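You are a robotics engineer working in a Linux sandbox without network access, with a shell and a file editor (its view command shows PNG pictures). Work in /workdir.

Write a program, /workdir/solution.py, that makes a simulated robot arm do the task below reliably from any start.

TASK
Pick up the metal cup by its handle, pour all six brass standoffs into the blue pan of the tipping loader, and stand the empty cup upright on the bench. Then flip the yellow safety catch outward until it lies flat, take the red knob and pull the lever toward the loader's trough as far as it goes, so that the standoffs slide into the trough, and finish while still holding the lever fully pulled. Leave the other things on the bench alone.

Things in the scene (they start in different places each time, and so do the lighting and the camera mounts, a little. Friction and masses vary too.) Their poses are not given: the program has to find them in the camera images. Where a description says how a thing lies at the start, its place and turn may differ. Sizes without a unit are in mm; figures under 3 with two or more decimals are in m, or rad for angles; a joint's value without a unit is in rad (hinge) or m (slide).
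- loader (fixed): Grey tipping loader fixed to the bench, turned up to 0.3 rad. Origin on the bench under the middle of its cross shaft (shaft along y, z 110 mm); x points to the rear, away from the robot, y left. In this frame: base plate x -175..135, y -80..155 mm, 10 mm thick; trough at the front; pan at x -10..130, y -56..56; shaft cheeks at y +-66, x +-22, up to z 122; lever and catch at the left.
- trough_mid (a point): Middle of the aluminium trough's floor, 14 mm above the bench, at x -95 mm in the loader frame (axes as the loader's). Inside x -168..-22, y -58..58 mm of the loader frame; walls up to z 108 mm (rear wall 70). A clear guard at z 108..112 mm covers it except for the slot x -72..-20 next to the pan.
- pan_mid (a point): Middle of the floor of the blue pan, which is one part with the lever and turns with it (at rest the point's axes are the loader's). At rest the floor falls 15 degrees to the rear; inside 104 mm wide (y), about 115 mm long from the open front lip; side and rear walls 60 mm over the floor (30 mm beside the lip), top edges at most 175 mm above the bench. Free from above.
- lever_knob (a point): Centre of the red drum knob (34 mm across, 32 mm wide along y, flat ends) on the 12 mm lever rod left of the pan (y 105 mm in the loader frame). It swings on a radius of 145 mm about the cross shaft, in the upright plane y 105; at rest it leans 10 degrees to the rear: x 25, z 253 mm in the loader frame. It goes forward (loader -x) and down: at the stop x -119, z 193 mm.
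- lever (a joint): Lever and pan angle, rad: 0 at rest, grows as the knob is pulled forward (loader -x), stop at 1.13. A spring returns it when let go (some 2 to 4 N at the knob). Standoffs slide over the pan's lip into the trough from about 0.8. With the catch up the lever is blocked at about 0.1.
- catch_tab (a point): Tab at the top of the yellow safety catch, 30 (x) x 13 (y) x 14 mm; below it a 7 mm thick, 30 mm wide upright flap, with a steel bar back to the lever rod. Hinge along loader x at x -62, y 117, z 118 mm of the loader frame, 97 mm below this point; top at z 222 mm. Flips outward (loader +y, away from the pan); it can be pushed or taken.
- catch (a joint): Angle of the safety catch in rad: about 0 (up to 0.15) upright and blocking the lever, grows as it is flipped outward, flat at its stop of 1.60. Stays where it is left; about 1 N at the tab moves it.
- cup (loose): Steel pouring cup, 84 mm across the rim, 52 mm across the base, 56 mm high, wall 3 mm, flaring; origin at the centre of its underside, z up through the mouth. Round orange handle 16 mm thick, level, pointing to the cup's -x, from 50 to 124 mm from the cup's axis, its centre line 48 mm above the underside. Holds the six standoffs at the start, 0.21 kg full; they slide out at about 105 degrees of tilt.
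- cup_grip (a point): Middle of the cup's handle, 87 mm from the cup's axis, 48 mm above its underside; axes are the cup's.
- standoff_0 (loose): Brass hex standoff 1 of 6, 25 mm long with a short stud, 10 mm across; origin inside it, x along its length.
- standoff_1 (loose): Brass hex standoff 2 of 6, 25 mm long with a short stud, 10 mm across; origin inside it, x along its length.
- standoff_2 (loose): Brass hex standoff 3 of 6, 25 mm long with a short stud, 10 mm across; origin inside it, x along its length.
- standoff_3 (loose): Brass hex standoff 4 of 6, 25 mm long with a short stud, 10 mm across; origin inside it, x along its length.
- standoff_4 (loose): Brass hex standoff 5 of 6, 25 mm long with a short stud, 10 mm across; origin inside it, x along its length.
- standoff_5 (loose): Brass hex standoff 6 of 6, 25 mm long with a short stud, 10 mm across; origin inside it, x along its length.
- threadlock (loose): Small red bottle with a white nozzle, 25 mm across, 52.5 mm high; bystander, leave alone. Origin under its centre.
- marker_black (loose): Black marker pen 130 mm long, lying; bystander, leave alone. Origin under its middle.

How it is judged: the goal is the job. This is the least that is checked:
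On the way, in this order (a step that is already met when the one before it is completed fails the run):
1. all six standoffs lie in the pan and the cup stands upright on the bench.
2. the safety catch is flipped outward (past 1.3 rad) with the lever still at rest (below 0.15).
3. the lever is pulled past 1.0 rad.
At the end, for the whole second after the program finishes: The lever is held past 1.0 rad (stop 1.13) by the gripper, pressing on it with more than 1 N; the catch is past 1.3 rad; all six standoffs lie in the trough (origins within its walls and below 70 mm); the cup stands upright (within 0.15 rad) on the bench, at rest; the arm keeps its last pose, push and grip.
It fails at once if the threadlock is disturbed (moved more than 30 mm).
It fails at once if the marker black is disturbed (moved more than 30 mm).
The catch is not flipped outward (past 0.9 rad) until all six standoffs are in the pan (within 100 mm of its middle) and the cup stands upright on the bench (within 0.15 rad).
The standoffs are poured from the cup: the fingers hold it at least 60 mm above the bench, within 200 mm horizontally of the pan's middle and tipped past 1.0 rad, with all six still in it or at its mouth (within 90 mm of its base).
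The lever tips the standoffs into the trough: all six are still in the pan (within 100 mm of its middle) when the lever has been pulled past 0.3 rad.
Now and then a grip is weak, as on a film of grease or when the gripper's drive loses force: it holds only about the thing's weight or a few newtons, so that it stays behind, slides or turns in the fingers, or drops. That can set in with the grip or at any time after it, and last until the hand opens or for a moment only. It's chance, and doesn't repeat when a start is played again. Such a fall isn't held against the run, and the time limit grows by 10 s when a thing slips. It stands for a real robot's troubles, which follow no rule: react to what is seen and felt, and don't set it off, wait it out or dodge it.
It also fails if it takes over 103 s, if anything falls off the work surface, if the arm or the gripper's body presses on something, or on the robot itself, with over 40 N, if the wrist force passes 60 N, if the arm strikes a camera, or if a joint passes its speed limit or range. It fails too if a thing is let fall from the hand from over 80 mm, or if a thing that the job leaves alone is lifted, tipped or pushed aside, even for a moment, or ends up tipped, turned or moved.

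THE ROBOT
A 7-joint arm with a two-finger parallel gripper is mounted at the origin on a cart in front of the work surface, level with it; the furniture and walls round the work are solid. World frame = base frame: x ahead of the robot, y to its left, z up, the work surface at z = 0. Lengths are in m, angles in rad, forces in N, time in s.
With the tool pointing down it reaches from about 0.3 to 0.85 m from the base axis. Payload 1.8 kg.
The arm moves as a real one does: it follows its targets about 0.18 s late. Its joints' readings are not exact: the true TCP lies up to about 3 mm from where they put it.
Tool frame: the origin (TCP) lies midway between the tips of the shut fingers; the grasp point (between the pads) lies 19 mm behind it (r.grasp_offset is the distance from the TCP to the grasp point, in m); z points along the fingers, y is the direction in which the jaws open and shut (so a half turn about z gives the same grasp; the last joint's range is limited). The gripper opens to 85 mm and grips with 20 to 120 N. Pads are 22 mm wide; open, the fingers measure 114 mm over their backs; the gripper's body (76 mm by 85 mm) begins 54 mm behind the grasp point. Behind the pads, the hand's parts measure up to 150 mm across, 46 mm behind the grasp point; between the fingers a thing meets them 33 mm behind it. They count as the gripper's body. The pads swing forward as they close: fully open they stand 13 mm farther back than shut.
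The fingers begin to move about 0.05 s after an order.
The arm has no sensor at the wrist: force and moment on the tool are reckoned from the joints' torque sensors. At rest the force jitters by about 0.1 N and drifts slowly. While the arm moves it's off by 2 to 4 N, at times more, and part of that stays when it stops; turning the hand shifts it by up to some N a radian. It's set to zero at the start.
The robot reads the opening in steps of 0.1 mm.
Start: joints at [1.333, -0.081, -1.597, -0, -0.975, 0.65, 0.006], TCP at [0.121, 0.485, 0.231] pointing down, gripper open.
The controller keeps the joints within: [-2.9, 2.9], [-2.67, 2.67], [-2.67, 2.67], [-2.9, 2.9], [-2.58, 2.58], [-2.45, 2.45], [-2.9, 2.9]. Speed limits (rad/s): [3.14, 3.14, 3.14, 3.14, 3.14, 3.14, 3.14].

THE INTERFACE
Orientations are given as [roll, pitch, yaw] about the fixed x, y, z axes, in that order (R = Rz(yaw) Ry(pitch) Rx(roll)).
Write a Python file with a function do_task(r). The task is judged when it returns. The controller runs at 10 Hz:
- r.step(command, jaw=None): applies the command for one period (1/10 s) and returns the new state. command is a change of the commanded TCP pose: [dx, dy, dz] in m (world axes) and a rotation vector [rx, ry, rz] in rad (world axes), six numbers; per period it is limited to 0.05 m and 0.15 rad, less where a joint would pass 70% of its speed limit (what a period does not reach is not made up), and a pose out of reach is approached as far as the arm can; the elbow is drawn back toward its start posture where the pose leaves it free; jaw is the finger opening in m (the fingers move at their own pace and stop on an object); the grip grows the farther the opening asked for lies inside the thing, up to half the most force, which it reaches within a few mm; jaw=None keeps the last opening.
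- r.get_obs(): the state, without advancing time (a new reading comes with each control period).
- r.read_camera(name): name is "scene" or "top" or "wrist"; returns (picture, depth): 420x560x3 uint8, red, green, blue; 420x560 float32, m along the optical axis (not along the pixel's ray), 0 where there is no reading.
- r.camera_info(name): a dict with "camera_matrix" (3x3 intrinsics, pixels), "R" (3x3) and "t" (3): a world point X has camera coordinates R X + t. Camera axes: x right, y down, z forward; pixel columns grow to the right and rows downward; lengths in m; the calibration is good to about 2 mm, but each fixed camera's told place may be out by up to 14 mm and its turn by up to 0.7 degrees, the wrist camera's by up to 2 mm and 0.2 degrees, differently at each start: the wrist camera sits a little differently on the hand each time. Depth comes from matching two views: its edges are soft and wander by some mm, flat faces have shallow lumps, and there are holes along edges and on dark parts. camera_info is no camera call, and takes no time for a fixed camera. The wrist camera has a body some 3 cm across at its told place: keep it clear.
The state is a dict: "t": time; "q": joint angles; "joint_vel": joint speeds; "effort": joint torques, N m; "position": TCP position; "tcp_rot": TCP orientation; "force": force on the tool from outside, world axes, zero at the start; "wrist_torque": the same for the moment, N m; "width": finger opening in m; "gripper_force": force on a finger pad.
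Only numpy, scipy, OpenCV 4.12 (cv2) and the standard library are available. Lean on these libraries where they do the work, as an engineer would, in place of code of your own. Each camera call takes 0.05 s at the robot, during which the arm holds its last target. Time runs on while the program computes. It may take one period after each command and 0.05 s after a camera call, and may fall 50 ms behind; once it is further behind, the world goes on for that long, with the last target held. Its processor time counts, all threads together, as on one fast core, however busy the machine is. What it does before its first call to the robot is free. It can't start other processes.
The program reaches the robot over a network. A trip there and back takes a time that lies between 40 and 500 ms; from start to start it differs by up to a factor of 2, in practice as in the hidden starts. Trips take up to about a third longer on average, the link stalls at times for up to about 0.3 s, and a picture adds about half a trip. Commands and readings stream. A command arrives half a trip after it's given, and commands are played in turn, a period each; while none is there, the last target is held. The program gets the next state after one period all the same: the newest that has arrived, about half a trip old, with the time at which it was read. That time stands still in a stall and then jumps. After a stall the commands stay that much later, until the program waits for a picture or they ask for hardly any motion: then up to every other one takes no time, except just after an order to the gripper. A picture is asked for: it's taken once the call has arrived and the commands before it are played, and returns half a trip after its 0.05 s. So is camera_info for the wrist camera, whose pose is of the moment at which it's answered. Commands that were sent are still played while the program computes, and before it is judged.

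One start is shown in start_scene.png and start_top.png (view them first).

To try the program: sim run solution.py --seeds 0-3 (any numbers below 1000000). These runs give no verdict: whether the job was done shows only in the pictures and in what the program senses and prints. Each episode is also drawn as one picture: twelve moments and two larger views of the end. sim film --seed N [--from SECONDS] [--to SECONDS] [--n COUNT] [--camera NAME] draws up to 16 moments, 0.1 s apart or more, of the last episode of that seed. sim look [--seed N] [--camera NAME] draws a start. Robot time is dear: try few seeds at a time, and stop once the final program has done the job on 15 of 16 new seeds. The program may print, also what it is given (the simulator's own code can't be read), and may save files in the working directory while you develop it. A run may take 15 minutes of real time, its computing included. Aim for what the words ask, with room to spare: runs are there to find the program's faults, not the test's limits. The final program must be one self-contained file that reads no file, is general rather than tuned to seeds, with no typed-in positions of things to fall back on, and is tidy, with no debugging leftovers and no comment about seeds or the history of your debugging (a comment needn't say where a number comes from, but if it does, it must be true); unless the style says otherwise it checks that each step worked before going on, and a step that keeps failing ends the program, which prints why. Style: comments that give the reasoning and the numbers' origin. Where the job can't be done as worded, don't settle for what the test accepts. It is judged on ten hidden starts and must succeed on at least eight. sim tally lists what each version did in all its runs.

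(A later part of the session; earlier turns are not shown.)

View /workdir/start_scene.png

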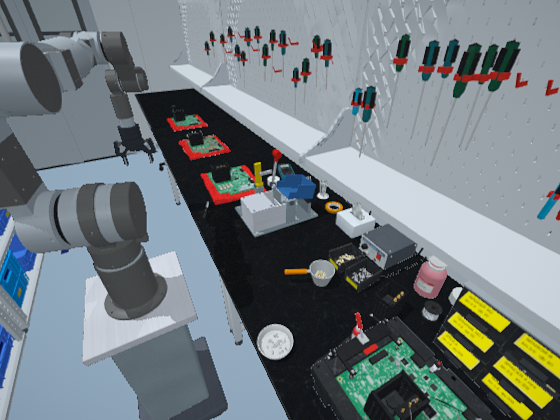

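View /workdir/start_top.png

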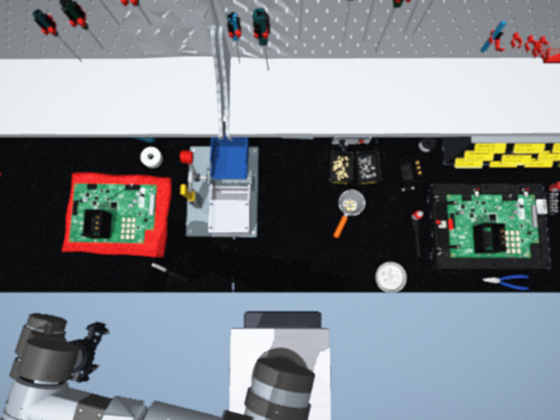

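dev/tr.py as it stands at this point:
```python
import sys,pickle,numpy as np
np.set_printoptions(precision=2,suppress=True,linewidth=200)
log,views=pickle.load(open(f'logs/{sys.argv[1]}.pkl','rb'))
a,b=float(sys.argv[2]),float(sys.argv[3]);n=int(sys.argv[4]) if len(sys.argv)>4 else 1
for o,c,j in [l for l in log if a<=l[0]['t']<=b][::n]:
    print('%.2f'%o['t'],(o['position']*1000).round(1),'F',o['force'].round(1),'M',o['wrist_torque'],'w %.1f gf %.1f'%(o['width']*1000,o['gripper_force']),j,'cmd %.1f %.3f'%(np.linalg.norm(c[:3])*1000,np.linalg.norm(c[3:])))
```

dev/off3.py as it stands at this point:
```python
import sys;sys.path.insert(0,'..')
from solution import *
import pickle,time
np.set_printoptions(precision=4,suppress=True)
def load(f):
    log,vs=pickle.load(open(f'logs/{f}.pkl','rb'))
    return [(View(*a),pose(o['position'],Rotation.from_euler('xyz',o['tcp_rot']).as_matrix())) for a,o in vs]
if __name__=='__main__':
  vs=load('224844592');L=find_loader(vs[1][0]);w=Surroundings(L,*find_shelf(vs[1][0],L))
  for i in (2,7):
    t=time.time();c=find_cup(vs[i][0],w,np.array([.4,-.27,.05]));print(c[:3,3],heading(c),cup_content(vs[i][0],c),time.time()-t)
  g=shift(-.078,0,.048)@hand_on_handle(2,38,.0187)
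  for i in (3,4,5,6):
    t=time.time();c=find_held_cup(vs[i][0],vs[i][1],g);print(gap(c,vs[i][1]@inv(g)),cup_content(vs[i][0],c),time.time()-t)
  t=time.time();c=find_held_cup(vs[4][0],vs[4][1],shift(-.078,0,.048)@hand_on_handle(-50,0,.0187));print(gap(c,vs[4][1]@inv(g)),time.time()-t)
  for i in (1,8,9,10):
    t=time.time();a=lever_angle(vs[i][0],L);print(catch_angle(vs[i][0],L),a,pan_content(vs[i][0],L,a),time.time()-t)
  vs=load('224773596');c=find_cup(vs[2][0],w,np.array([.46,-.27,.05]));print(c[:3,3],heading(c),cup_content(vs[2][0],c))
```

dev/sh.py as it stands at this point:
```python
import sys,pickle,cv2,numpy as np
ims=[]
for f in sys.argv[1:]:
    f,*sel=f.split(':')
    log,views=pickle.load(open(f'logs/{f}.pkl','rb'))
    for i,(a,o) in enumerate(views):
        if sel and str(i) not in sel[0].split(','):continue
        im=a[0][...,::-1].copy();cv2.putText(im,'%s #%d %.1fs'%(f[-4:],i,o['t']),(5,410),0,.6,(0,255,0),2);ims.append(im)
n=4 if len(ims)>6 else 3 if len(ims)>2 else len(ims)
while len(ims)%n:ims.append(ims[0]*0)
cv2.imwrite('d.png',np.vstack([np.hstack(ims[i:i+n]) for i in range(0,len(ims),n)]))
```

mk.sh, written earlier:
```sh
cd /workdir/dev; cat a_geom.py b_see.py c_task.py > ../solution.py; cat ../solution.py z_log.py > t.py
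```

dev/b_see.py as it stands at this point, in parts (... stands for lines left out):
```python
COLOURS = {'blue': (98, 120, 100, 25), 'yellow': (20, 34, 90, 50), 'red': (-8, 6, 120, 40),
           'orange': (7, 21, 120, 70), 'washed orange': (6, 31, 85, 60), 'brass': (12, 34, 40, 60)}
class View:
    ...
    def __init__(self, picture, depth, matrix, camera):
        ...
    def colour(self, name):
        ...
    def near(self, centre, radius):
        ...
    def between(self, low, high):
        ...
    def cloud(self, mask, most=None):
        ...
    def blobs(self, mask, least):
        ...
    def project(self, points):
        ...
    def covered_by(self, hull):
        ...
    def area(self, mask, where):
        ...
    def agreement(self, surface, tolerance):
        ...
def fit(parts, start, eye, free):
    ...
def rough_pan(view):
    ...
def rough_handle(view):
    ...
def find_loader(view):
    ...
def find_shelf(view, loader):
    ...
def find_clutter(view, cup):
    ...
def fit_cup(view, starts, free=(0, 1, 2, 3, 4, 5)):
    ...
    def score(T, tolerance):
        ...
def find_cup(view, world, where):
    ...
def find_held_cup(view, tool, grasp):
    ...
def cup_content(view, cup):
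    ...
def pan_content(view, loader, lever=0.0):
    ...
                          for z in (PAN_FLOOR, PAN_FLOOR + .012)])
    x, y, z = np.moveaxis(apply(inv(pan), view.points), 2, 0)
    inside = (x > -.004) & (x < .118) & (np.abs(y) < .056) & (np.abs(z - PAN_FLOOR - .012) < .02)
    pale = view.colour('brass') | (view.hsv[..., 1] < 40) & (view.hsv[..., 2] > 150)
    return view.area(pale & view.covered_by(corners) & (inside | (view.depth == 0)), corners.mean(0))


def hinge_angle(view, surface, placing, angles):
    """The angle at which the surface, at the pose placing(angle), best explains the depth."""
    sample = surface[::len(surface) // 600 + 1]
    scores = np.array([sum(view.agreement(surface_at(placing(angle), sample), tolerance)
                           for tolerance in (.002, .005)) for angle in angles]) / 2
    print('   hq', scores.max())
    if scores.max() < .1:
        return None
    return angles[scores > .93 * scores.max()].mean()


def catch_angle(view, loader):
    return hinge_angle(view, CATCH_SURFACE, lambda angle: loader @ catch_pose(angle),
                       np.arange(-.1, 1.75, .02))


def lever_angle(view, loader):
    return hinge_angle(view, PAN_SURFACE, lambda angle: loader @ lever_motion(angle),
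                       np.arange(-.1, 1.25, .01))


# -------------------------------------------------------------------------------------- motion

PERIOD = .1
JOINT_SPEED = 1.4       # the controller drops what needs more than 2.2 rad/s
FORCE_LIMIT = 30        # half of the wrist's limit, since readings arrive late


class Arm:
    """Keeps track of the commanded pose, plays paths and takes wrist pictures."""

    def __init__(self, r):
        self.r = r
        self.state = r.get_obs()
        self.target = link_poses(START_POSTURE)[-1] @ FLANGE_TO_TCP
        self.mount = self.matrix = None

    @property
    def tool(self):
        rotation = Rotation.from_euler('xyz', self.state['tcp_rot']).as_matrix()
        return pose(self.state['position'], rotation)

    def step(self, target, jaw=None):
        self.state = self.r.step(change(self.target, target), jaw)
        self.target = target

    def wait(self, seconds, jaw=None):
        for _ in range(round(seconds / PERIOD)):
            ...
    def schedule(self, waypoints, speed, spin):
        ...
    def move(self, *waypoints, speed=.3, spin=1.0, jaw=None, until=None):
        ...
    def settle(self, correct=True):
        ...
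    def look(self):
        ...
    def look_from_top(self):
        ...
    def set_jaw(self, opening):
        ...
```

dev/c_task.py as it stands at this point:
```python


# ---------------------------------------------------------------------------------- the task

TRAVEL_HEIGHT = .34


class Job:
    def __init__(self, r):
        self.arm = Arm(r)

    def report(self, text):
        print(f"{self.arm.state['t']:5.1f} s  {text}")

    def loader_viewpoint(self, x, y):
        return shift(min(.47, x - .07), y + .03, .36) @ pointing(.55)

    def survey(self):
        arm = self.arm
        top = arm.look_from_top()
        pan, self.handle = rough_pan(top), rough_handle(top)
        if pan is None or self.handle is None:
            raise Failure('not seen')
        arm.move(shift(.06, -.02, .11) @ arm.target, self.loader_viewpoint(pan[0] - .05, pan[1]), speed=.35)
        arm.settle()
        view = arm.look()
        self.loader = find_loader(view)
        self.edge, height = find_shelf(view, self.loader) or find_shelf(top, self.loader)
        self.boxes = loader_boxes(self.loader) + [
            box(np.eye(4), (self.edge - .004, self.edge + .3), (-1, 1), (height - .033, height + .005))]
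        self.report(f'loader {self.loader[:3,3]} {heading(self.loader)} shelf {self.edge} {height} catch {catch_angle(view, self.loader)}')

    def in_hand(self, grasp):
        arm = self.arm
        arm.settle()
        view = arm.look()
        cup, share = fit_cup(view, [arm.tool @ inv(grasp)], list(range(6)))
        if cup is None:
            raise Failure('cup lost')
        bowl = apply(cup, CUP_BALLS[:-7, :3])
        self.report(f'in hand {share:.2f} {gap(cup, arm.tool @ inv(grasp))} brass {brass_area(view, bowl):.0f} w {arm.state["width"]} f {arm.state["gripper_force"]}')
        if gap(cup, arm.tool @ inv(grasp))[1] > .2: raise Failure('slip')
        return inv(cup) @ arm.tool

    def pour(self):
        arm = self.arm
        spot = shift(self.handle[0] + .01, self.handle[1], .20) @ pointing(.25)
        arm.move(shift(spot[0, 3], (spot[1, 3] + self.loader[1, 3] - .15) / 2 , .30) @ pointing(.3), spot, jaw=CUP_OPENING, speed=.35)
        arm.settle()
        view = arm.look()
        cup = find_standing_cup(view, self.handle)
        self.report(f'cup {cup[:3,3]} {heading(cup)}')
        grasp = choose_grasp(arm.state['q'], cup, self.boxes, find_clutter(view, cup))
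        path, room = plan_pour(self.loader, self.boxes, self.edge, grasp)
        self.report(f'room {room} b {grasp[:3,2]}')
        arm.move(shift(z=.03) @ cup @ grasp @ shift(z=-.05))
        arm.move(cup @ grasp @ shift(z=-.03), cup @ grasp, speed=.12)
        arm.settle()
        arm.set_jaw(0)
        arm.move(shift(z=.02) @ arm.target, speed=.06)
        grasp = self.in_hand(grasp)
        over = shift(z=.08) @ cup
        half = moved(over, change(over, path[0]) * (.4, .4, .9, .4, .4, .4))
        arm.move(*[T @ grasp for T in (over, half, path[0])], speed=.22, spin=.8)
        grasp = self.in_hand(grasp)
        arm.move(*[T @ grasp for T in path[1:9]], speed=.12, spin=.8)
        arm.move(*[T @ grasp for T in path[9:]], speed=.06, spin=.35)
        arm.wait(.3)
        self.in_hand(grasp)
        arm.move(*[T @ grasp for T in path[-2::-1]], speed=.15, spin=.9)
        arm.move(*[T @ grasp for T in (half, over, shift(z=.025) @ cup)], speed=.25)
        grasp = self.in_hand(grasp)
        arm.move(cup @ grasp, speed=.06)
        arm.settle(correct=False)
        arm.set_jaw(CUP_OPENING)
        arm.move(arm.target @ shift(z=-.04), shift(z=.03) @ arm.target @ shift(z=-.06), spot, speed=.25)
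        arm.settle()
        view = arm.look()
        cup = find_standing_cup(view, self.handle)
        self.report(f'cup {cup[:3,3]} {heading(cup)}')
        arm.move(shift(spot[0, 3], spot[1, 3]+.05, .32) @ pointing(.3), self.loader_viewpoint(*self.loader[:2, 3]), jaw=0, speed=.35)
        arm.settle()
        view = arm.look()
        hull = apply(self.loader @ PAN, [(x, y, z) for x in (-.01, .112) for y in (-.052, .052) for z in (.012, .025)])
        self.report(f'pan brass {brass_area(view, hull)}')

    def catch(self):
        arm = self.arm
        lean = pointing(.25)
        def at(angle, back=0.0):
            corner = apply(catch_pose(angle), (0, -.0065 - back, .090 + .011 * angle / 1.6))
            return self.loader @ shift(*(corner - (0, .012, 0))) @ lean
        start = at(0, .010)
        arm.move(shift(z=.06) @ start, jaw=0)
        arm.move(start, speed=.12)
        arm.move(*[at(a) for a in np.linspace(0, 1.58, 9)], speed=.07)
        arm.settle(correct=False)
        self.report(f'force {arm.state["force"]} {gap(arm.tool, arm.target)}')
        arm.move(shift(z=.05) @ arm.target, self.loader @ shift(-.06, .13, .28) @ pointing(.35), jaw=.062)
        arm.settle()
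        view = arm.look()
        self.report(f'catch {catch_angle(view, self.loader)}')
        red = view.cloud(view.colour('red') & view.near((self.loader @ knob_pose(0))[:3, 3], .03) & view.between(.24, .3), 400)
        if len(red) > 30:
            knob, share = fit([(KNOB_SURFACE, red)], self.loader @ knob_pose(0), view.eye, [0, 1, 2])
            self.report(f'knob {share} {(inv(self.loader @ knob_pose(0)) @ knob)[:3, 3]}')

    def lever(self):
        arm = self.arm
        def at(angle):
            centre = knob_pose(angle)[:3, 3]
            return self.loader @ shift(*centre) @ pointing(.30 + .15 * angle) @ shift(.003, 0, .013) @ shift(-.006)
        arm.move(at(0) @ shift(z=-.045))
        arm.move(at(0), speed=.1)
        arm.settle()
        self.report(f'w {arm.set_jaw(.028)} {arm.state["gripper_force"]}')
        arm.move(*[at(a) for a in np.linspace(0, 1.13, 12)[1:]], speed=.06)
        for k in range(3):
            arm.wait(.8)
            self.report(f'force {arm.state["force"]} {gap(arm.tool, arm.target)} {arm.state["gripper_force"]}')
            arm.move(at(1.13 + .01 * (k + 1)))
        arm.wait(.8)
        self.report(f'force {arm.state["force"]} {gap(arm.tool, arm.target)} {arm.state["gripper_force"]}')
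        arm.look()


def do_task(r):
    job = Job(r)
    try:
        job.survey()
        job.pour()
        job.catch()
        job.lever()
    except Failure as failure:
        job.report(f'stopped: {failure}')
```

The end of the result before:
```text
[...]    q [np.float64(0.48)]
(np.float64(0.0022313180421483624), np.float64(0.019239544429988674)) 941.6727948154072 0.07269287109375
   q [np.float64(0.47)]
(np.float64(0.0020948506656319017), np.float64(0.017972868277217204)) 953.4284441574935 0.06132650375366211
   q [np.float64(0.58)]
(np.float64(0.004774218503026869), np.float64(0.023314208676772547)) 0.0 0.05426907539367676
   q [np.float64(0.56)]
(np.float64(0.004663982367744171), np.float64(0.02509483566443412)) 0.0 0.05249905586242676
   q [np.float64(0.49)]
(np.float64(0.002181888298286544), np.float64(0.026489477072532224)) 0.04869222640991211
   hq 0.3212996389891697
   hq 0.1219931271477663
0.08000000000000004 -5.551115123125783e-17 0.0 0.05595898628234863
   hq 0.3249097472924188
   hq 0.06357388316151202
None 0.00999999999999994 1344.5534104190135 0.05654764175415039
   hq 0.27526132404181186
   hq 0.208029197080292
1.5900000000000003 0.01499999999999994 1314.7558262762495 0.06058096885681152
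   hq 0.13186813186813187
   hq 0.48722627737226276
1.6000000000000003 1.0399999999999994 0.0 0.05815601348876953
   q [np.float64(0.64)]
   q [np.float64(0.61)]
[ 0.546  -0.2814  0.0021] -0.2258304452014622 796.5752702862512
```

```bash
cd /workdir/dev; python3 - <<'E'
s=open('b_see.py').read()
i=s.index('def hinge_angle');j=s.index('# -------------------------------------------------------------------------------------- motion')
s=s[:i]+'''def catch_angle(view, loader):
    """The catch's angle from the yellow points on its outer half, or None if it is not seen."""
    hinge = loader @ HINGE
    x, y, z = apply(inv(hinge), view.cloud(view.colour('yellow') & view.near(hinge[:3, 3], .11))).T
    outer = (np.abs(x) < .02) & (np.hypot(y, z) > .06) & (z > -.02)
    if outer.sum() < 40:
        return None
    # The points lie on the upper face, 4 mm or 0.05 rad short of the flap's middle plane.
    return np.median(np.arctan2(y, z)[outer]) + .05


def lever_angle(view, loader, expected):
    """The lever's angle from the slope of the pan, or None if it is not near the expected one."""
    start = loader @ lever_motion(expected)
    blue = view.cloud(view.colour('blue') & view.near(apply(start @ PAN, (.05, 0, .04)), .11), 1000)
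    if len(blue) < 100:
        return None
    pan, share = fit([(PAN_SURFACE, blue)], start, view.eye, [0, 1, 2, 4])
    return np.arcsin(np.clip(pan[2, 0], -1, 1)) if share > .6 else None


def refine_at_knob(view, loader):
    """The loader's pose shifted to fit a close view of the resting knob, or None."""
    knob = loader @ knob_pose(0)
    red = view.cloud(view.colour('red') & view.near(knob[:3, 3], .035) & view.between(.24, .3), 400)
    if len(red) < 50:
        return None
    found, share = fit([(KNOB_SURFACE, red)], knob, view.eye, [0, 1, 2])
    return found @ inv(knob) @ loader if share > .6 else None


'''+s[j:]
open('b_see.py','w').write(s)
E
cat > c_task.py <<'E'


# ------------------------------------------------------------------------------------ the task

ATTEMPTS = 4
TRAVEL_HEIGHT = .34     # of the finger tips: 7 cm over the knob and the shelf
LOOSE_GRIP = .0155      # an opening that holds the handle just enough for it to turn
SOME_BRASS = 60         # mm^2, a quarter of one standoff's outline


def cup_grip_lost(state):
    """A sound grip on the handle reads about 58 N and 14 mm."""
    return state['gripper_force'] < 30 or not .011 < state['width'] < .0175


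class Job:
    def __init__(self, r):
        self.arm = Arm(r)
        self.world = None
        self.handle = None      # where the cup's handle was last seen
        self.home = None        # the cup's last upright pose on the bench
        self.grasp = None       # the tool's pose in the held cup's frame

    def report(self, text):
        print(f"{self.arm.state['t']:5.1f} s  {text}")

    def look_from(self, goal, jaw=None):
        """Go to a viewpoint, over the loader if it is in the way, and take a picture."""
        arm, waypoints = self.arm, [goal]
        step = change(arm.target, goal)
        if self.world and np.hypot(*step[:2]) > .1:
            ends = [moved(arm.target, step * share) for share in (0, 1)]
            sweep = np.vstack([placed(moved(arm.target, step * share), hand_balls(.085))
                               for share in np.linspace(.1, .9, 9)])
            if box_distances(self.world.boxes, sweep).min() < .04:
                waypoints = [shift(z=max(TRAVEL_HEIGHT - T[2, 3], 0)) @ T for T in ends] + [goal]
        arm.move(*waypoints, speed=.35, jaw=jaw)
        arm.settle()
        return arm.look()

    @staticmethod
    def loader_viewpoint(x, y):
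        """Before and above the loader, where the camera sees under the shelf into the pan."""
        return shift(min(.47, x - .07), y + .03, TRAVEL_HEIGHT + .02) @ pointing(.55)

    def survey(self):
        """Find the loader and the shelf, and roughly the cup."""
        for _ in range(ATTEMPTS):
            top = self.arm.look_from_top()
            pan, self.handle = rough_pan(top), rough_handle(top)
            if pan is not None and self.handle is not None:
                break
        else:
            raise Failure("the top camera does not show both the pan and the cup's handle")
        viewpoint = self.loader_viewpoint(pan[0] - .05, pan[1])
        self.arm.move(shift(.06, -.02, .11) @ self.arm.target, viewpoint, speed=.35)
        for attempt in range(ATTEMPTS):
            view = self.look_from(shift(-.02 * attempt, 0, .02 * attempt) @ viewpoint)
            loader = find_loader(view)
            if loader is not None:
                break
        else:
            raise Failure('the wrist camera does not find the loader')
        # The shelf is out of the wrist camera's view only when it is too far behind to matter.
        shelf = find_shelf(view, loader) or find_shelf(top, loader)
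        if shelf is None:
            raise Failure('the shelf behind the loader is not seen')
        self.world = Surroundings(loader, *shelf)
        self.report(f'loader at {loader[:2, 3].round(3)}, turned {heading(loader):.2f}')

    # ---- the cup

    def locate_cup(self):
        """The cup's pose and the picture it was found in."""
        for attempt in range(ATTEMPTS):
            x, y, _ = self.handle
            viewpoint = shift(min(x + .01, self.world.edge - .15), y, .20) @ pointing(.25)
            beside = box_distances(self.world.boxes, placed(viewpoint, hand_balls(CUP_OPENING)))
            if attempt or beside.min() < .03:
                viewpoint[2, 3] = TRAVEL_HEIGHT
            view = self.look_from(viewpoint, CUP_OPENING)
            cup = find_cup(view, self.world, self.handle)
            if cup is not None:
                self.handle = apply(cup, (-.087, 0, HANDLE_HEIGHT))
                self.world.clutter = find_clutter(view, cup)
                return cup, view
            if attempt == 1:        # not here: ask the top camera, with the arm out of its way
                self.arm.move(shift(.3, .35, TRAVEL_HEIGHT) @ turn('z', .6) @ pointing(0))
                found = rough_handle(self.arm.look_from_top())
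                self.handle = self.handle if found is None else found
        raise Failure('the cup is not found')

    def take_cup(self, cup, tool):
        arm = self.arm
        arm.move(shift(z=.03) @ tool @ shift(z=-.06), jaw=CUP_OPENING)
        arm.move(tool @ shift(z=-.03), tool, speed=.12)
        arm.settle(correct=False)
        self.grasp = inv(cup) @ tool
        arm.set_jaw(0)

    def carry(self, *cups, **speeds):
        """Take the held cup through the given poses while feeling the grip."""
        if not self.arm.move(*[cup @ self.grasp for cup in cups], until=cup_grip_lost, **speeds):
            raise Slip('the grip went weak')

    def check_cup(self):
        """Measure how the cup sits in the fingers; returns its pose and the picture."""
        arm = self.arm
        arm.settle(correct=False)
        view = arm.look()
        cup = find_held_cup(view, arm.tool, self.grasp)
        if cup is None or cup_grip_lost(arm.state):
            raise Slip('the cup is not firmly in the fingers')
        distance, angle = gap(cup, arm.tool @ inv(self.grasp))
        self.report(f'DBG in hand {distance:.4f} {angle:.3f}')
        self.grasp = inv(cup) @ arm.tool
        if distance > .010 or angle > .12:      # a sound grip gives by 4 mm and 0.05 rad
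            raise Slip(f'the cup turned {angle:.2f} rad in the fingers')
        return cup, view

    def let_go(self):
        arm = self.arm
        arm.settle(correct=False)
        arm.set_jaw(CUP_OPENING)
        self.handle = arm.target[:3, 3].copy()
        arm.move(arm.target @ shift(z=-.04), shift(z=.03) @ arm.target @ shift(z=-.06), speed=.25)

    def pour_and_return(self, cup):
        """Take the standing cup, empty it into the pan and stand it where it was."""
        tool = choose_hand(self.arm.state['q'], cup, self.world, POURING_GRASP, (18, 28, 38, 46))
        path = plan_pour(self.world, inv(cup) @ tool)
        self.report(f'DBG grasp {(inv(cup) @ tool)[:3, 2:].T}')
        self.take_cup(cup, tool)
        # A first look just off the bench, where a poor grip can spill nothing.
        self.carry(shift(z=.02) @ cup, speed=.08)
        self.check_cup()
        over = shift(z=.075) @ cup                  # clears the bottle, 53 mm high
        climb = moved(over, change(over, path[0]) * (.4, .4, .9, .4, .4, .4))
        self.carry(over, climb, path[0], speed=.25)
        self.check_cup()
        self.carry(*path[1:9], speed=.12, spin=.85)
        self.carry(*path[9:], speed=.06, spin=.35)  # slowly from 88 degrees, as they slide out
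        for _ in range(ATTEMPTS):
            held, view = self.check_cup()
            if cup_content(view, held) < SOME_BRASS:
                break
            self.report('standoffs still in the cup: shaking it')
            self.carry(path[-3], speed=.15)
            self.carry(shift(z=.004) @ path[-1] @ turn('z', LIP_SIDE) @ turn('y', .15)
                       @ turn('z', -LIP_SIDE), speed=.15)
        self.report('poured')
        self.carry(*path[-2::-1], speed=.15, spin=.9)
        self.carry(climb, over, shift(z=.025) @ cup, speed=.25)
        self.check_cup()
        self.carry(cup, speed=.08)
        self.let_go()

    def held_cup(self):
        """The pose of a cup that may have moved in the fingers, or None if it has left them."""
        arm = self.arm
        arm.settle(correct=False)
        view = arm.look()
        cup = find_held_cup(view, arm.tool, self.grasp) if arm.state['width'] > .008 else None
        if cup is not None:
            self.grasp = inv(cup) @ arm.tool
            self.report(f'DBG held tilt {tilt(cup):.2f} low {lowest_point(cup)} pads {apply(self.grasp, (0, 0, -GRIP_DEPTH))} gf {arm.state["gripper_force"]:.1f} content {cup_content(view, cup):.0f}')
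        return cup

    def stand_cup(self):
        """Stand the cup on the bench, however it hangs, and let go so that it can be retaken."""
        arm, world = self.arm, self.world
        cup = self.held_cup()
        if cup is not None and (lowest_point(cup)[2] > .03 or tilt(cup) > 1.2):
            spot = free_spot(self.home, world)
            tool = choose_hand(arm.state['q'], spot, world, self.grasp, (-38, -19, 0, 19, 38))
            hover = pose((*tool[:2, 3], .19), tool[:3, :3])     # the cup can hang 0.13 m down
            waypoints = [hover]
            if box_distances(world.boxes, placed(cup, CUP_BALLS)).min() < .06:
                waypoints = plan_escape(world, arm.target, cup) + [shift(z=.10) @ hover, hover]
            elif arm.target[2, 3] < .17:
                waypoints = [shift(z=.17 - arm.target[2, 3]) @ arm.target, hover]
            arm.move(*waypoints, speed=.2, spin=.8)
            cup = self.held_cup()
        if cup is None:
            self.report('the cup has left the fingers')
            self.handle = arm.target[:3, 3] * (1, 1, 0) + (0, 0, HANDLE_HEIGHT)
            back = min(world.edge - .14 - arm.target[0, 3], 0)
            arm.move(shift(back, 0, .02) @ arm.target, shift(back, 0, .12) @ arm.target, jaw=CUP_OPENING)
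            return
        poses, _ = plan_righting(arm.tool, cup)
        arm.move(shift(z=min(.015, lowest_point(cup)[2])) @ poses[0], speed=.2)
        arm.move(poses[0], speed=.06)
        if tilt(cup) > .15:
            arm.wait(.4, LOOSE_GRIP)
        arm.move(*poses[1:], speed=.07)
        self.let_go()

    def empty_cup(self):
        """Done once the cup is seen standing empty on the bench."""
        for attempt in range(ATTEMPTS + 1):
            cup, view = self.locate_cup()
            self.report(f'DBG cup {cup[:3, 3]} yaw {heading(cup):.2f} tilt {tilt(cup):.2f} content {cup_content(view, cup):.0f}')
            if attempt and standing(cup) and cup_content(view, cup) < SOME_BRASS:
                self.report('the empty cup stands on the bench')
                return
            if attempt == ATTEMPTS:
                raise Failure('the cup could not be emptied and stood on the bench')
            if standing(cup):
                self.home = cup
                try:
                    self.pour_and_return(cup)
                except Slip as slip:
                    self.report(f'{slip}: standing the cup down')
                    self.stand_cup()
            elif self.home is None:
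                raise Failure('the cup is not standing at the start')
            else:
                self.report('the cup has fallen over: standing it up')
                self.take_cup(cup, choose_hand(self.arm.state['q'], cup, self.world,
                                               GRIP @ hand_on_handle(12, 0), range(-45, 46, 15)))
                self.arm.move(shift(z=.04) @ self.arm.target, speed=.1)
                self.stand_cup()

    def check_pan(self):
        loader = self.world.loader
        view = self.look_from(self.loader_viewpoint(*loader[:2, 3]), jaw=0)
        self.report(f'pan content {pan_content(view, loader):.0f}')

    # ---- the catch and the lever

    def knob_view(self):
        """A close picture of knob, catch and pan from before the knob."""
        viewpoint = self.world.loader @ shift(-.06, .13, .28) @ pointing(.35)
        return self.look_from(viewpoint, KNOB_OPENING)

    def flip_catch(self):
        """Push the tab over with the shut fingers; returns the picture that shows it flat."""
        arm, loader = self.arm, self.world.loader

        def pushing(angle, standoff=0.0):
            # The tips' leading edge, 12 mm from their middle, rides on the tab's inner face and
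            # moves out along it, so that the tips end up on the tab and clear of the steel bar.
            edge = apply(catch_pose(angle), (0, -.0065 - standoff, .090 + .011 * angle / CATCH_STOP))
            return loader @ shift(*(edge - (0, .012, 0))) @ pointing(.25)

        angle = 0
        for attempt in range(ATTEMPTS):
            start = pushing(angle, .010)
            arm.move(shift(z=.28 - start[2, 3]) @ start, jaw=0)
            arm.move(start, speed=.12)
            arm.move(*[pushing(a) for a in np.linspace(angle, CATCH_STOP + .03 * attempt, 9)], speed=.08)
            arm.settle(correct=False)
            arm.move(shift(z=.06) @ arm.target)
            view = self.knob_view()
            seen = catch_angle(view, loader)
            if seen is not None and seen > CATCH_STOP - .1:
                self.report(f'the catch lies flat ({seen:.2f} rad)')
                return view
            angle = max((seen or 0) - .15, 0)
        raise Failure('the catch does not stay flat')

    def pull_lever(self, view):
        for _ in range(ATTEMPTS):
            loader = refine_at_knob(view, self.world.loader)
            if loader is not None and self.pull_once(loader):
                return
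            self.report('the knob is not held at the stop: taking it again')
            self.arm.set_jaw(KNOB_OPENING)
            self.arm.move(self.arm.target @ shift(z=-.05))
            view = self.knob_view()
        raise Failure('the lever could not be pulled and held')

    def pull_once(self, loader):
        """True if the lever ends up held at its stop with the pan empty."""
        arm = self.arm
        holding = plan_pull(arm.state['q'], self.world, loader)

        def lost(state):
            return state['width'] < .028

        def weak(state):
            return lost(state) or state['gripper_force'] < 15

        def swing(start, end, speed=.06):
            return arm.move(*map(holding, np.linspace(start, end, 12)[1:]), speed=speed, until=weak)

        arm.move(holding(0) @ shift(z=-.045), jaw=KNOB_OPENING)
        arm.move(holding(0), speed=.1)
        arm.settle(correct=False)
        arm.set_jaw(.026)
        self.report(f'DBG pitch {holding(0)[:3,2]} {holding(1.13)[:3,2]}')
        # Aiming 0.03 rad (4 mm) past the stop presses on it with some 10 N: the arm gives.
        aim = LEVER_STOP + .03
        if not swing(0, aim):
            return False
        for _ in range(ATTEMPTS):
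            arm.settle(correct=False)
            view = arm.look()
            angle = lever_angle(view, loader, LEVER_STOP)
            if weak(arm.state) or angle is None:
                return False
            left = pan_content(view, loader, angle)
            self.report(f'lever at {angle:.2f} rad {left} {arm.state["force"]} {gap(arm.tool, arm.target)}')
            if angle < LEVER_STOP - .03:
                aim, before = aim + min(LEVER_STOP - angle, .05), aim
                swing(before, aim)
            elif left > SOME_BRASS:
                swing(aim, aim - .2, .15)
                swing(aim - .2, aim, .15)
            else:
                return True
        return False


def do_task(r):
    job = Job(r)
    try:
        job.survey()
        job.empty_cup()
        job.check_pan()
        job.pull_lever(job.flip_catch())
        job.report('done')
    except Failure as failure:
        job.report(f'stopped: {failure}')
E
sh mk.sh; cd ..; sim run dev/t.py --seeds 5-8 --film | grep -v '   q '
```

```text
seed 5: ran (49.72 s, 1.77 s of it while the program computed)
  peaks (forces smoothed over 0.04 s; joint_speed as a share of its limit): {'wrist_N': 23.99, 'joint_speed': 0.41}
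  printed:
      3.5 s  loader at [0.65  0.126], turned -0.05
      6.1 s  DBG cup [ 0.481  -0.2499  0.0007] yaw 0.32 tilt 0.00 content 832
      6.1 s  DBG grasp [[ 0.3746 -0.4353 -0.8187]
     [-0.0566 -0.0109  0.0275]]
     11.3 s  DBG in hand 0.0010 0.020
     14.4 s  DBG in hand 0.0002 0.003
     19.6 s  DBG in hand 0.0038 0.042
     19.6 s  poured
     25.5 s  DBG in hand 0.0009 0.012
     29.8 s  DBG cup [ 0.4807 -0.2509  0.001 ] yaw 0.32 tilt 0.00 content 0
     29.8 s  the empty cup stands on the bench
     32.6 s  pan content 1500
     39.9 s  the catch lies flat (1.59 rad)
     42.3 s  DBG pitch [ 0.1984 -0.0095 -0.9801] [ 0.8007 -0.0382 -0.5978]
     46.7 s  lever at 1.08 rad 0.0 [-5.8074 -6.218  13.6935] (np.float64(0.006705001100417123), np.float64(0.007440491914959511))
     48.3 s  lever at 1.13 rad 0.0 [-0.3261 -4.6139 11.0903] (np.float64(0.007652789467332108), np.float64(0.00965641059511416))
     48.3 s  done
    /workdir/dev/logs/225292499.pkl
seed 6: ran (66.33 s, 2.26 s of it while the program computed)
  peaks (forces smoothed over 0.04 s; joint_speed as a share of its limit): {'wrist_N': 26.33, 'joint_speed': 0.43}
  printed:
      3.3 s  loader at [0.477 0.167], turned -0.09
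      5.9 s  DBG cup [ 0.5458 -0.2813  0.0021] yaw -0.23 tilt 0.00 content 779
      5.9 s  DBG grasp [[ 0.3746 -0.5708 -0.7306]
     [-0.0566 -0.0143  0.0297]]
     11.1 s  DBG in hand 0.0014 0.008
     14.4 s  DBG in hand 0.0173 0.229
     14.4 s  the cup turned 0.23 rad in the fingers: standing the cup down
     15.0 s  DBG held tilt 0.18 low [0.4729 0.0457 0.1645] pads [-0.0663  0.0017  0.0476] gf 61.3 content 823
     18.6 s  DBG held tilt 0.05 low [ 0.5385 -0.2006  0.155 ] pads [-0.0663  0.0019  0.0476] gf 61.4 content 712
     25.6 s  DBG cup [ 0.5151 -0.1972  0.0021] yaw -0.25 tilt 0.00 content 1197
     25.6 s  DBG grasp [[ 0.3746 -0.5708 -0.7306]
     [-0.0566 -0.0143  0.0297]]
     30.8 s  DBG in hand 0.0013 0.013
     33.4 s  DBG in hand 0.0008 0.011
     38.3 s  DBG in hand 0.0034 0.037
     38.3 s  poured
     43.8 s  DBG in hand 0.0010 0.014
     48.7 s  DBG cup [ 0.515  -0.1987  0.0023] yaw -0.25 tilt 0.00 content 0
     48.7 s  the empty cup stands on the bench
     51.4 s  pan content 1436
     57.9 s  the catch lies flat (1.59 rad)
     60.7 s  DBG pitch [-0.3879  0.034  -0.9211] [ 0.6643 -0.0583 -0.7452]
     64.9 s  lever at 1.13 rad 0.0 [12.5191 -2.589  -0.8559] (np.float64(0.0031917798579052937), np.float64(0.008678343808723586))
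     64.9 s  done
    /workdir/dev/logs/225369497.pkl
seed 7: ran (47.06 s, 1.12 s of it while the program computed)
  peaks (forces smoothed over 0.04 s; joint_speed as a share of its limit): {'wrist_N': 16.49, 'joint_speed': 0.42}
  printed:
      3.4 s  loader at [0.551 0.087], turned -0.15
      5.9 s  DBG cup [ 0.4852 -0.3325  0.0016] yaw 0.02 tilt 0.00 content 780
      5.9 s  DBG grasp [[ 0.3746 -0.4353 -0.8187]
     [-0.0566 -0.0109  0.0275]]
     10.7 s  DBG in hand 0.0008 0.015
     14.1 s  DBG in hand 0.0006 0.010
     19.0 s  DBG in hand 0.0027 0.028
     19.0 s  poured
     24.6 s  DBG in hand 0.0008 0.012
     28.6 s  DBG cup [ 0.4847 -0.3334  0.002 ] yaw 0.03 tilt 0.00 content 0
     28.6 s  the empty cup stands on the bench
     31.3 s  pan content 1195
     38.2 s  the catch lies flat (1.58 rad)
     41.1 s  DBG pitch [-0.3848  0.0599 -0.9211] [ 0.6589 -0.1025 -0.7452]
     45.6 s  lever at 1.11 rad 0.0 [14.0927 -5.9518 -3.1278] (np.float64(0.006620730981267255), np.float64(0.01076106553410966))
     45.6 s  done
    /workdir/dev/logs/225306843.pkl
seed 8: ran (53.06 s, 1.15 s of it while the program computed)
  peaks (forces smoothed over 0.04 s; joint_speed as a share of its limit): {'wrist_N': 28.2, 'joint_speed': 0.42}
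  printed:
      3.6 s  loader at [0.622 0.11 ], turned 0.26
      6.0 s  DBG cup [ 0.518  -0.2659  0.0009] yaw -0.49 tilt 0.00 content 839
      6.0 s  DBG grasp [[ 0.3746 -0.5708 -0.7306]
     [-0.0566 -0.0143  0.0297]]
     11.6 s  DBG in hand 0.0008 0.008
     14.5 s  DBG in hand 0.0002 0.004
     19.7 s  DBG in hand 0.0025 0.029
     19.7 s  poured
     25.4 s  DBG in hand 0.0006 0.006
     30.9 s  DBG cup [ 0.5179 -0.2666  0.0015] yaw -0.48 tilt 0.00 content 0
     30.9 s  the empty cup stands on the bench
     33.6 s  pan content 1360
     40.8 s  the catch lies flat (1.59 rad)
     43.8 s  DBG pitch [-0.2858 -0.0751 -0.9553] [ 0.645   0.1694 -0.7452]
     48.3 s  lever at 1.09 rad 0.0 [ 23.5256   5.9793 -13.3765] (np.float64(0.00963387890698413), np.float64(0.02310924342288788))
     49.9 s  lever at 1.10 rad 0.0 [17.9621  2.7599 -5.9336] (np.float64(0.013890208186513297), np.float64(0.02965384830943798))
     51.6 s  lever at 1.12 rad 0.0 [11.735   0.3304 -1.1268] (np.float64(0.014585085203193099), np.float64(0.029544045829307655))
     51.6 s  done
    /workdir/dev/logs/225308567.pkl
seed 5 drawn, picture: /workdir/pics/film_10_5.png
seed 6 drawn, picture: /workdir/pics/film_10_6.png
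seed 7 drawn, picture: /workdir/pics/film_10_7.png
seed 8 drawn, picture: /workdir/pics/film_10_8.png
4 run
```

```bash
cd /workdir/dev; python3 tr.py 225308567 42.5 52 2; cat > off4.py <<'E'
from off3 import *
import sys
for f in sys.argv[1:]:
    vs=load(f);L=find_loader(vs[1][0]);print(f,L[:3,3],heading(L))
    for i,(v,T) in enumerate(vs):
        if i<len(vs)-6:continue
        l=find_loader(v)
        if l is not None:print('  ',i,'loader',(inv(L)@l)[:3,3],heading(l)-heading(L), (inv(L)@refine_at_knob(v,L))[:3,3])
        red=v.cloud(v.colour('red')&v.near(T[:3,3],.04),500)
        if len(red)>100:
            k,s=fit([(KNOB_SURFACE,red)],L@knob_pose(1.13),v.eye,[0,1,2]);kl=(inv(L)@k)[:3,3]
            st=L@lever_motion(1.13);blue=v.cloud(v.colour('blue')&v.near(apply(st@PAN,(.05,0,.04)),.11),1000);p,s2=fit([(PAN_SURFACE,blue)],st,v.eye,[0,1,2,4])
            sh=(inv(L)@p@SHAFT)[:3,3]
            print('  ',i,'knob in tool',(inv(T)@k)[:3,3],'in loader',kl,'shaft',sh,'r',np.hypot(*(kl-sh)[[0,2]]),'ang',np.arctan2(-(kl-sh)[0],(kl-sh)[2])+rad(10),lever_angle(v,L,1.13),s,s2)
E
python3 off4.py 225308567 225292499 225306843 225369497; python3 sh.py 225308567:8,9,10,12 225292499:9,11
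```

View /workdir/dev/d.png

```text
42.56 [623.4 216.9 265.2] F [-0.4  4.   1.8] M [ 0.03 -0.05 -0.31] w 60.0 gf 0.0 None cmd 4.5 0.000
42.75 [619.5 215.7 251.7] F [-0.3  4.3  1.6] M [ 0.01 -0.07 -0.33] w 60.0 gf 0.0 None cmd 0.0 0.000
42.95 [616.7 214.8 242.7] F [1.2 4.2 0.6] M [-0.03 -0.1  -0.4 ] w 60.0 gf 0.0 None cmd 0.0 0.000
43.17 [615.5 214.4 240.5] F [0.4 3.1 3.1] M [ 0.06  0.05 -0.27] w 60.0 gf 0.0 0.026 cmd 0.0 0.000
43.37 [615.1 214.3 240. ] F [-0.   3.4  1.4] M [ 0.01 -0.07 -0.28] w 51.7 gf 0.0 0.026 cmd 0.0 0.000
43.58 [615.3 217.3 240.5] F [-1.1  8.7  4.7] M [ 0.4   0.19 -0.18] w 31.1 gf 61.6 0.026 cmd 0.0 0.000
43.77 [615.3 217.2 240.5] F [-1.9  9.3  3.8] M [ 0.74  0.31 -0.19] w 31.1 gf 61.5 0.026 cmd 0.0 0.000
43.98 [615.3 217.2 240.5] F [-2.   8.9  5. ] M [ 0.68  0.3  -0.12] w 31.1 gf 61.6 None cmd 2.9 0.020
44.14 [614.9 217.1 240.5] F [ 1.1 11.6  6.4] M [ 0.66  0.12 -0.21] w 31.1 gf 62.2 None cmd 5.9 0.041
44.37 [609.9 215.6 241.2] F [-0.3 11.8  3.6] M [ 0.56  0.39 -0.19] w 31.1 gf 62.1 None cmd 5.9 0.041
44.58 [600.  212.8 241.9] F [-0.5  9.5 -2.6] M [ 0.78 -0.01  0.04] w 31.1 gf 61.3 None cmd 5.9 0.041
44.77 [589.9 209.9 241.7] F [ 1.4  8.5 -5.4] M [ 0.96 -0.27  0.19] w 31.1 gf 60.9 None cmd 5.9 0.041
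44.97 [579.2 206.9 240.6] F [ 2.6  7.3 -6.7] M [ 1.17 -0.39  0.39] w 31.1 gf 60.5 None cmd 5.9 0.041
45.17 [568.2 203.7 238.5] F [ 5.1  8.6 -9.9] M [ 1.36 -0.63  0.37] w 31.1 gf 60.3 None cmd 5.9 0.041
45.37 [558.4 200.9 235.7] F [  8.3   7.2 -13.1] M [ 1.47 -0.89  0.58] w 31.1 gf 60.3 None cmd 5.9 0.041
45.57 [548.  197.9 231.8] F [  9.6   7.3 -14.5] M [ 1.13 -1.09  0.55] w 31.1 gf 61.7 None cmd 5.9 0.041
45.76 [538.8 195.2 227.4] F [ 13.    7.1 -18. ] M [ 1.22 -1.26  0.68] w 31.1 gf 61.3 None cmd 5.9 0.041
45.97 [529.2 192.5 221.7] F [ 16.8   8.4 -19.4] M [ 1.38 -1.33  0.71] w 31.1 gf 61.2 None cmd 5.9 0.041
46.17 [519.2 189.5 214.7] F [ 18.7   8.6 -18.5] M [ 0.63 -1.25  0.38] w 31.1 gf 64.1 None cmd 5.9 0.041
46.37 [510.1 186.8 207.3] F [ 18.9   8.4 -17.6] M [ 0.33 -0.84  0.43] w 31.0 gf 67.8 None cmd 5.9 0.029
46.56 [502.6 184.7 200. ] F [ 20.3   8.7 -15.8] M [ 0.28 -0.79  0.25] w 31.0 gf 67.1 None cmd 2.9 0.014
46.77 [496.7 183.1 192.8] F [ 21.6   4.9 -13.5] M [-0.   -1.23  0.07] w 31.0 gf 67.2 None cmd 0.0 0.000
46.97 [494.2 182.4 189.4] F [ 23.    5.4 -12.9] M [-0.06 -1.57 -0.31] w 31.0 gf 67.2 None cmd 0.0 0.000
47.11 [493.7 182.3 188.7] F [ 21.9   4.9 -12.2] M [-0.1  -1.49 -0.28] w 31.0 gf 67.2 None cmd 0.0 0.000
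47.37 [493.6 182.2 188.5] F [ 21.9   4.9 -11.8] M [-0.1  -1.46 -0.27] w 31.0 gf 67.3 None cmd 0.0 0.000
47.57 [493.6 182.2 188.5] F [ 21.9   5.2 -11.9] M [-0.08 -1.45 -0.28] w 31.0 gf 67.4 None cmd 0.0 0.000
47.77 [493.5 182.2 188.4] F [ 22.3   5.5 -12.2] M [-0.09 -1.46 -0.29] w 31.0 gf 67.3 None cmd 0.0 0.000
48.42 [493.5 182.2 188.3] F [ 23.5   6.1 -13.5] M [-0.08 -1.55 -0.3 ] w 31.0 gf 67.0 None cmd 0.8 0.000
48.62 [493.4 182.2 188.3] F [ 23.7   5.9 -13.7] M [-0.08 -1.53 -0.28] w 31.0 gf 67.0 None cmd 1.5 0.000
48.83 [493.2 182.1 187.9] F [19.6  3.1 -9. ] M [-0.15 -1.64 -0.29] w 31.0 gf 67.5 None cmd 0.8 0.000
49.01 [492.8 182.  187.2] F [17.6  1.2 -6.2] M [-0.21 -1.9  -0.36] w 31.0 gf 68.1 None cmd 0.0 0.000
49.21 [492.5 182.  186.9] F [16.8  1.5 -5.5] M [-0.21 -2.03 -0.47] w 31.0 gf 68.3 None cmd 0.0 0.000
49.41 [492.5 182.  186.9] F [16.9  2.1 -5.4] M [-0.17 -2.04 -0.5 ] w 31.0 gf 68.3 None cmd 0.0 0.000
49.95 [492.4 182.  186.8] F [18.   2.8 -6. ] M [-0.14 -2.07 -0.54] w 31.0 gf 68.2 None cmd 1.1 0.000
50.14 [492.4 182.  186.8] F [18.2  2.6 -6.3] M [-0.17 -2.06 -0.54] w 31.0 gf 68.2 None cmd 1.1 0.000
50.36 [492.  181.9 186.1] F [14.2  1.1 -3.2] M [-0.24 -1.99 -0.31] w 31.0 gf 68.3 None cmd 0.0 0.000
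50.54 [491.7 181.8 185.6] F [13.3 -0.4  0.4] M [-0.25 -2.15 -0.42] w 31.0 gf 68.7 None cmd 0.0 0.000
50.75 [490.3 181.4 183.8] F [11.6  0.4 -0.6] M [-0.31 -1.92 -0.44] w 31.0 gf 68.9 None cmd 0.0 0.000
50.94 [490.3 181.4 183.7] F [10.6 -0.2 -0.1] M [-0.32 -1.94 -0.4 ] w 31.0 gf 69.1 None cmd 0.0 0.000
51.15 [490.3 181.4 183.7] F [10.9 -0.2 -0.4] M [-0.33 -1.97 -0.42] w 31.0 gf 69.1 None cmd 0.0 0.000
51.34 [490.3 181.4 183.7] F [11.3  0.1 -0.7] M [-0.31 -1.97 -0.44] w 31.0 gf 69.0 None cmd 0.0 0.000
225308567 [0.6219 0.1102 0.0008] 0.25688797552301607
   8 loader [0.0002 0.0005 0.0002] 0.001836185087475406 [-0.0001 -0.     -0.0003]
   9 loader [ 0.0004 -0.0002  0.0008] 0.006270964054639172 [-0.0002 -0.0015  0.0005]
   10 knob in tool [ 0.0005  0.0019 -0.014 ] in loader [-0.1151  0.1004  0.1981] shaft [ 0.0003 -0.0004  0.1084] r 0.1461068919626129 ang 1.0847408127725062 1.087873070833885 0.9596602972399151 1.0
   11 knob in tool [ 0.0005  0.002  -0.0141] in loader [-0.1163  0.1003  0.1966] shaft [ 0.0002 -0.0004  0.1084] r 0.14605045339891073 ang 1.097414401610372 1.0987294153193605 0.9594017094017094 1.0
   12 knob in tool [ 0.0009  0.0013 -0.0142] in loader [-0.1183  0.101   0.1938] shaft [ 0.0003 -0.0004  0.1084] r 0.14615644760554486 ang 1.121853108303228 1.1231276880894374 0.9578059071729957 0.999
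225292499 [0.6504 0.1264 0.0014] -0.04766210915676821
   8 loader [ 0.     -0.0002  0.0002] -0.002330700083525754 [ 0.     -0.0003 -0.0003]
   9 loader [ 0.0015 -0.0021  0.0004] 0.01636937836698891 [-0.0003 -0.0028  0.0002]
   10 knob in tool [ 0.0038  0.0027 -0.0144] in loader [-0.1153  0.0992  0.1988] shaft [-0.0005 -0.0017  0.1086] r 0.14599346650320594 ang 1.0793026282636131 1.081301981103341 1.0 1.0
   11 knob in tool [ 0.0044 -0.0033 -0.0146] in loader [-0.1186  0.105   0.1943] shaft [-0.     -0.0019  0.1091] r 0.14604198037380575 ang 1.1220238149659856 1.1253037238960844 0.9714912280701754 0.9989806320081549
225306843 [0.5505 0.087  0.001 ] -0.15431700444060387
   5 loader [-0.0003 -0.0017  0.0002] 0.02358915441964568 [ 0.     -0.0012  0.    ]
   8 loader [-0.0001  0.0002  0.0003] -0.0015251544405642525 [-0.0003  0.0001 -0.0003]
   9 loader [ 0.0008 -0.0013  0.0011] 0.005596882628349037 [ 0.0004 -0.0022  0.0009]
   10 knob in tool [ 0.0006  0.0011 -0.0142] in loader [-0.1166  0.1004  0.1964] shaft [ 0.0006 -0.001   0.1093] r 0.14606516747900788 ang 1.1058220367736398 1.1069522700156875 0.9564315352697096 1.0
225369497 [0.4766 0.1674 0.0018] -0.0875048077635465
   10 loader [-0.0014 -0.0012 -0.0017] 0.016624700529577444 [-0.0025 -0.0008 -0.0001]
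   13 loader [-0.0004 -0.0007 -0.    ] 8.209636825018407e-05 [-0.0005  0.0003 -0.0004]
   14 loader [ 0.0004 -0.0013  0.0005] 0.005265837640432314 [-0.0001 -0.0026  0.0003]
   15 knob in tool [ 0.0007  0.0023 -0.0139] in loader [-0.1193  0.1005  0.1932] shaft [-0.0002 -0.0014  0.1084] r 0.14624006789908978 ang 1.1266250117970023 1.131574890903984 0.9451476793248945 1.0
```

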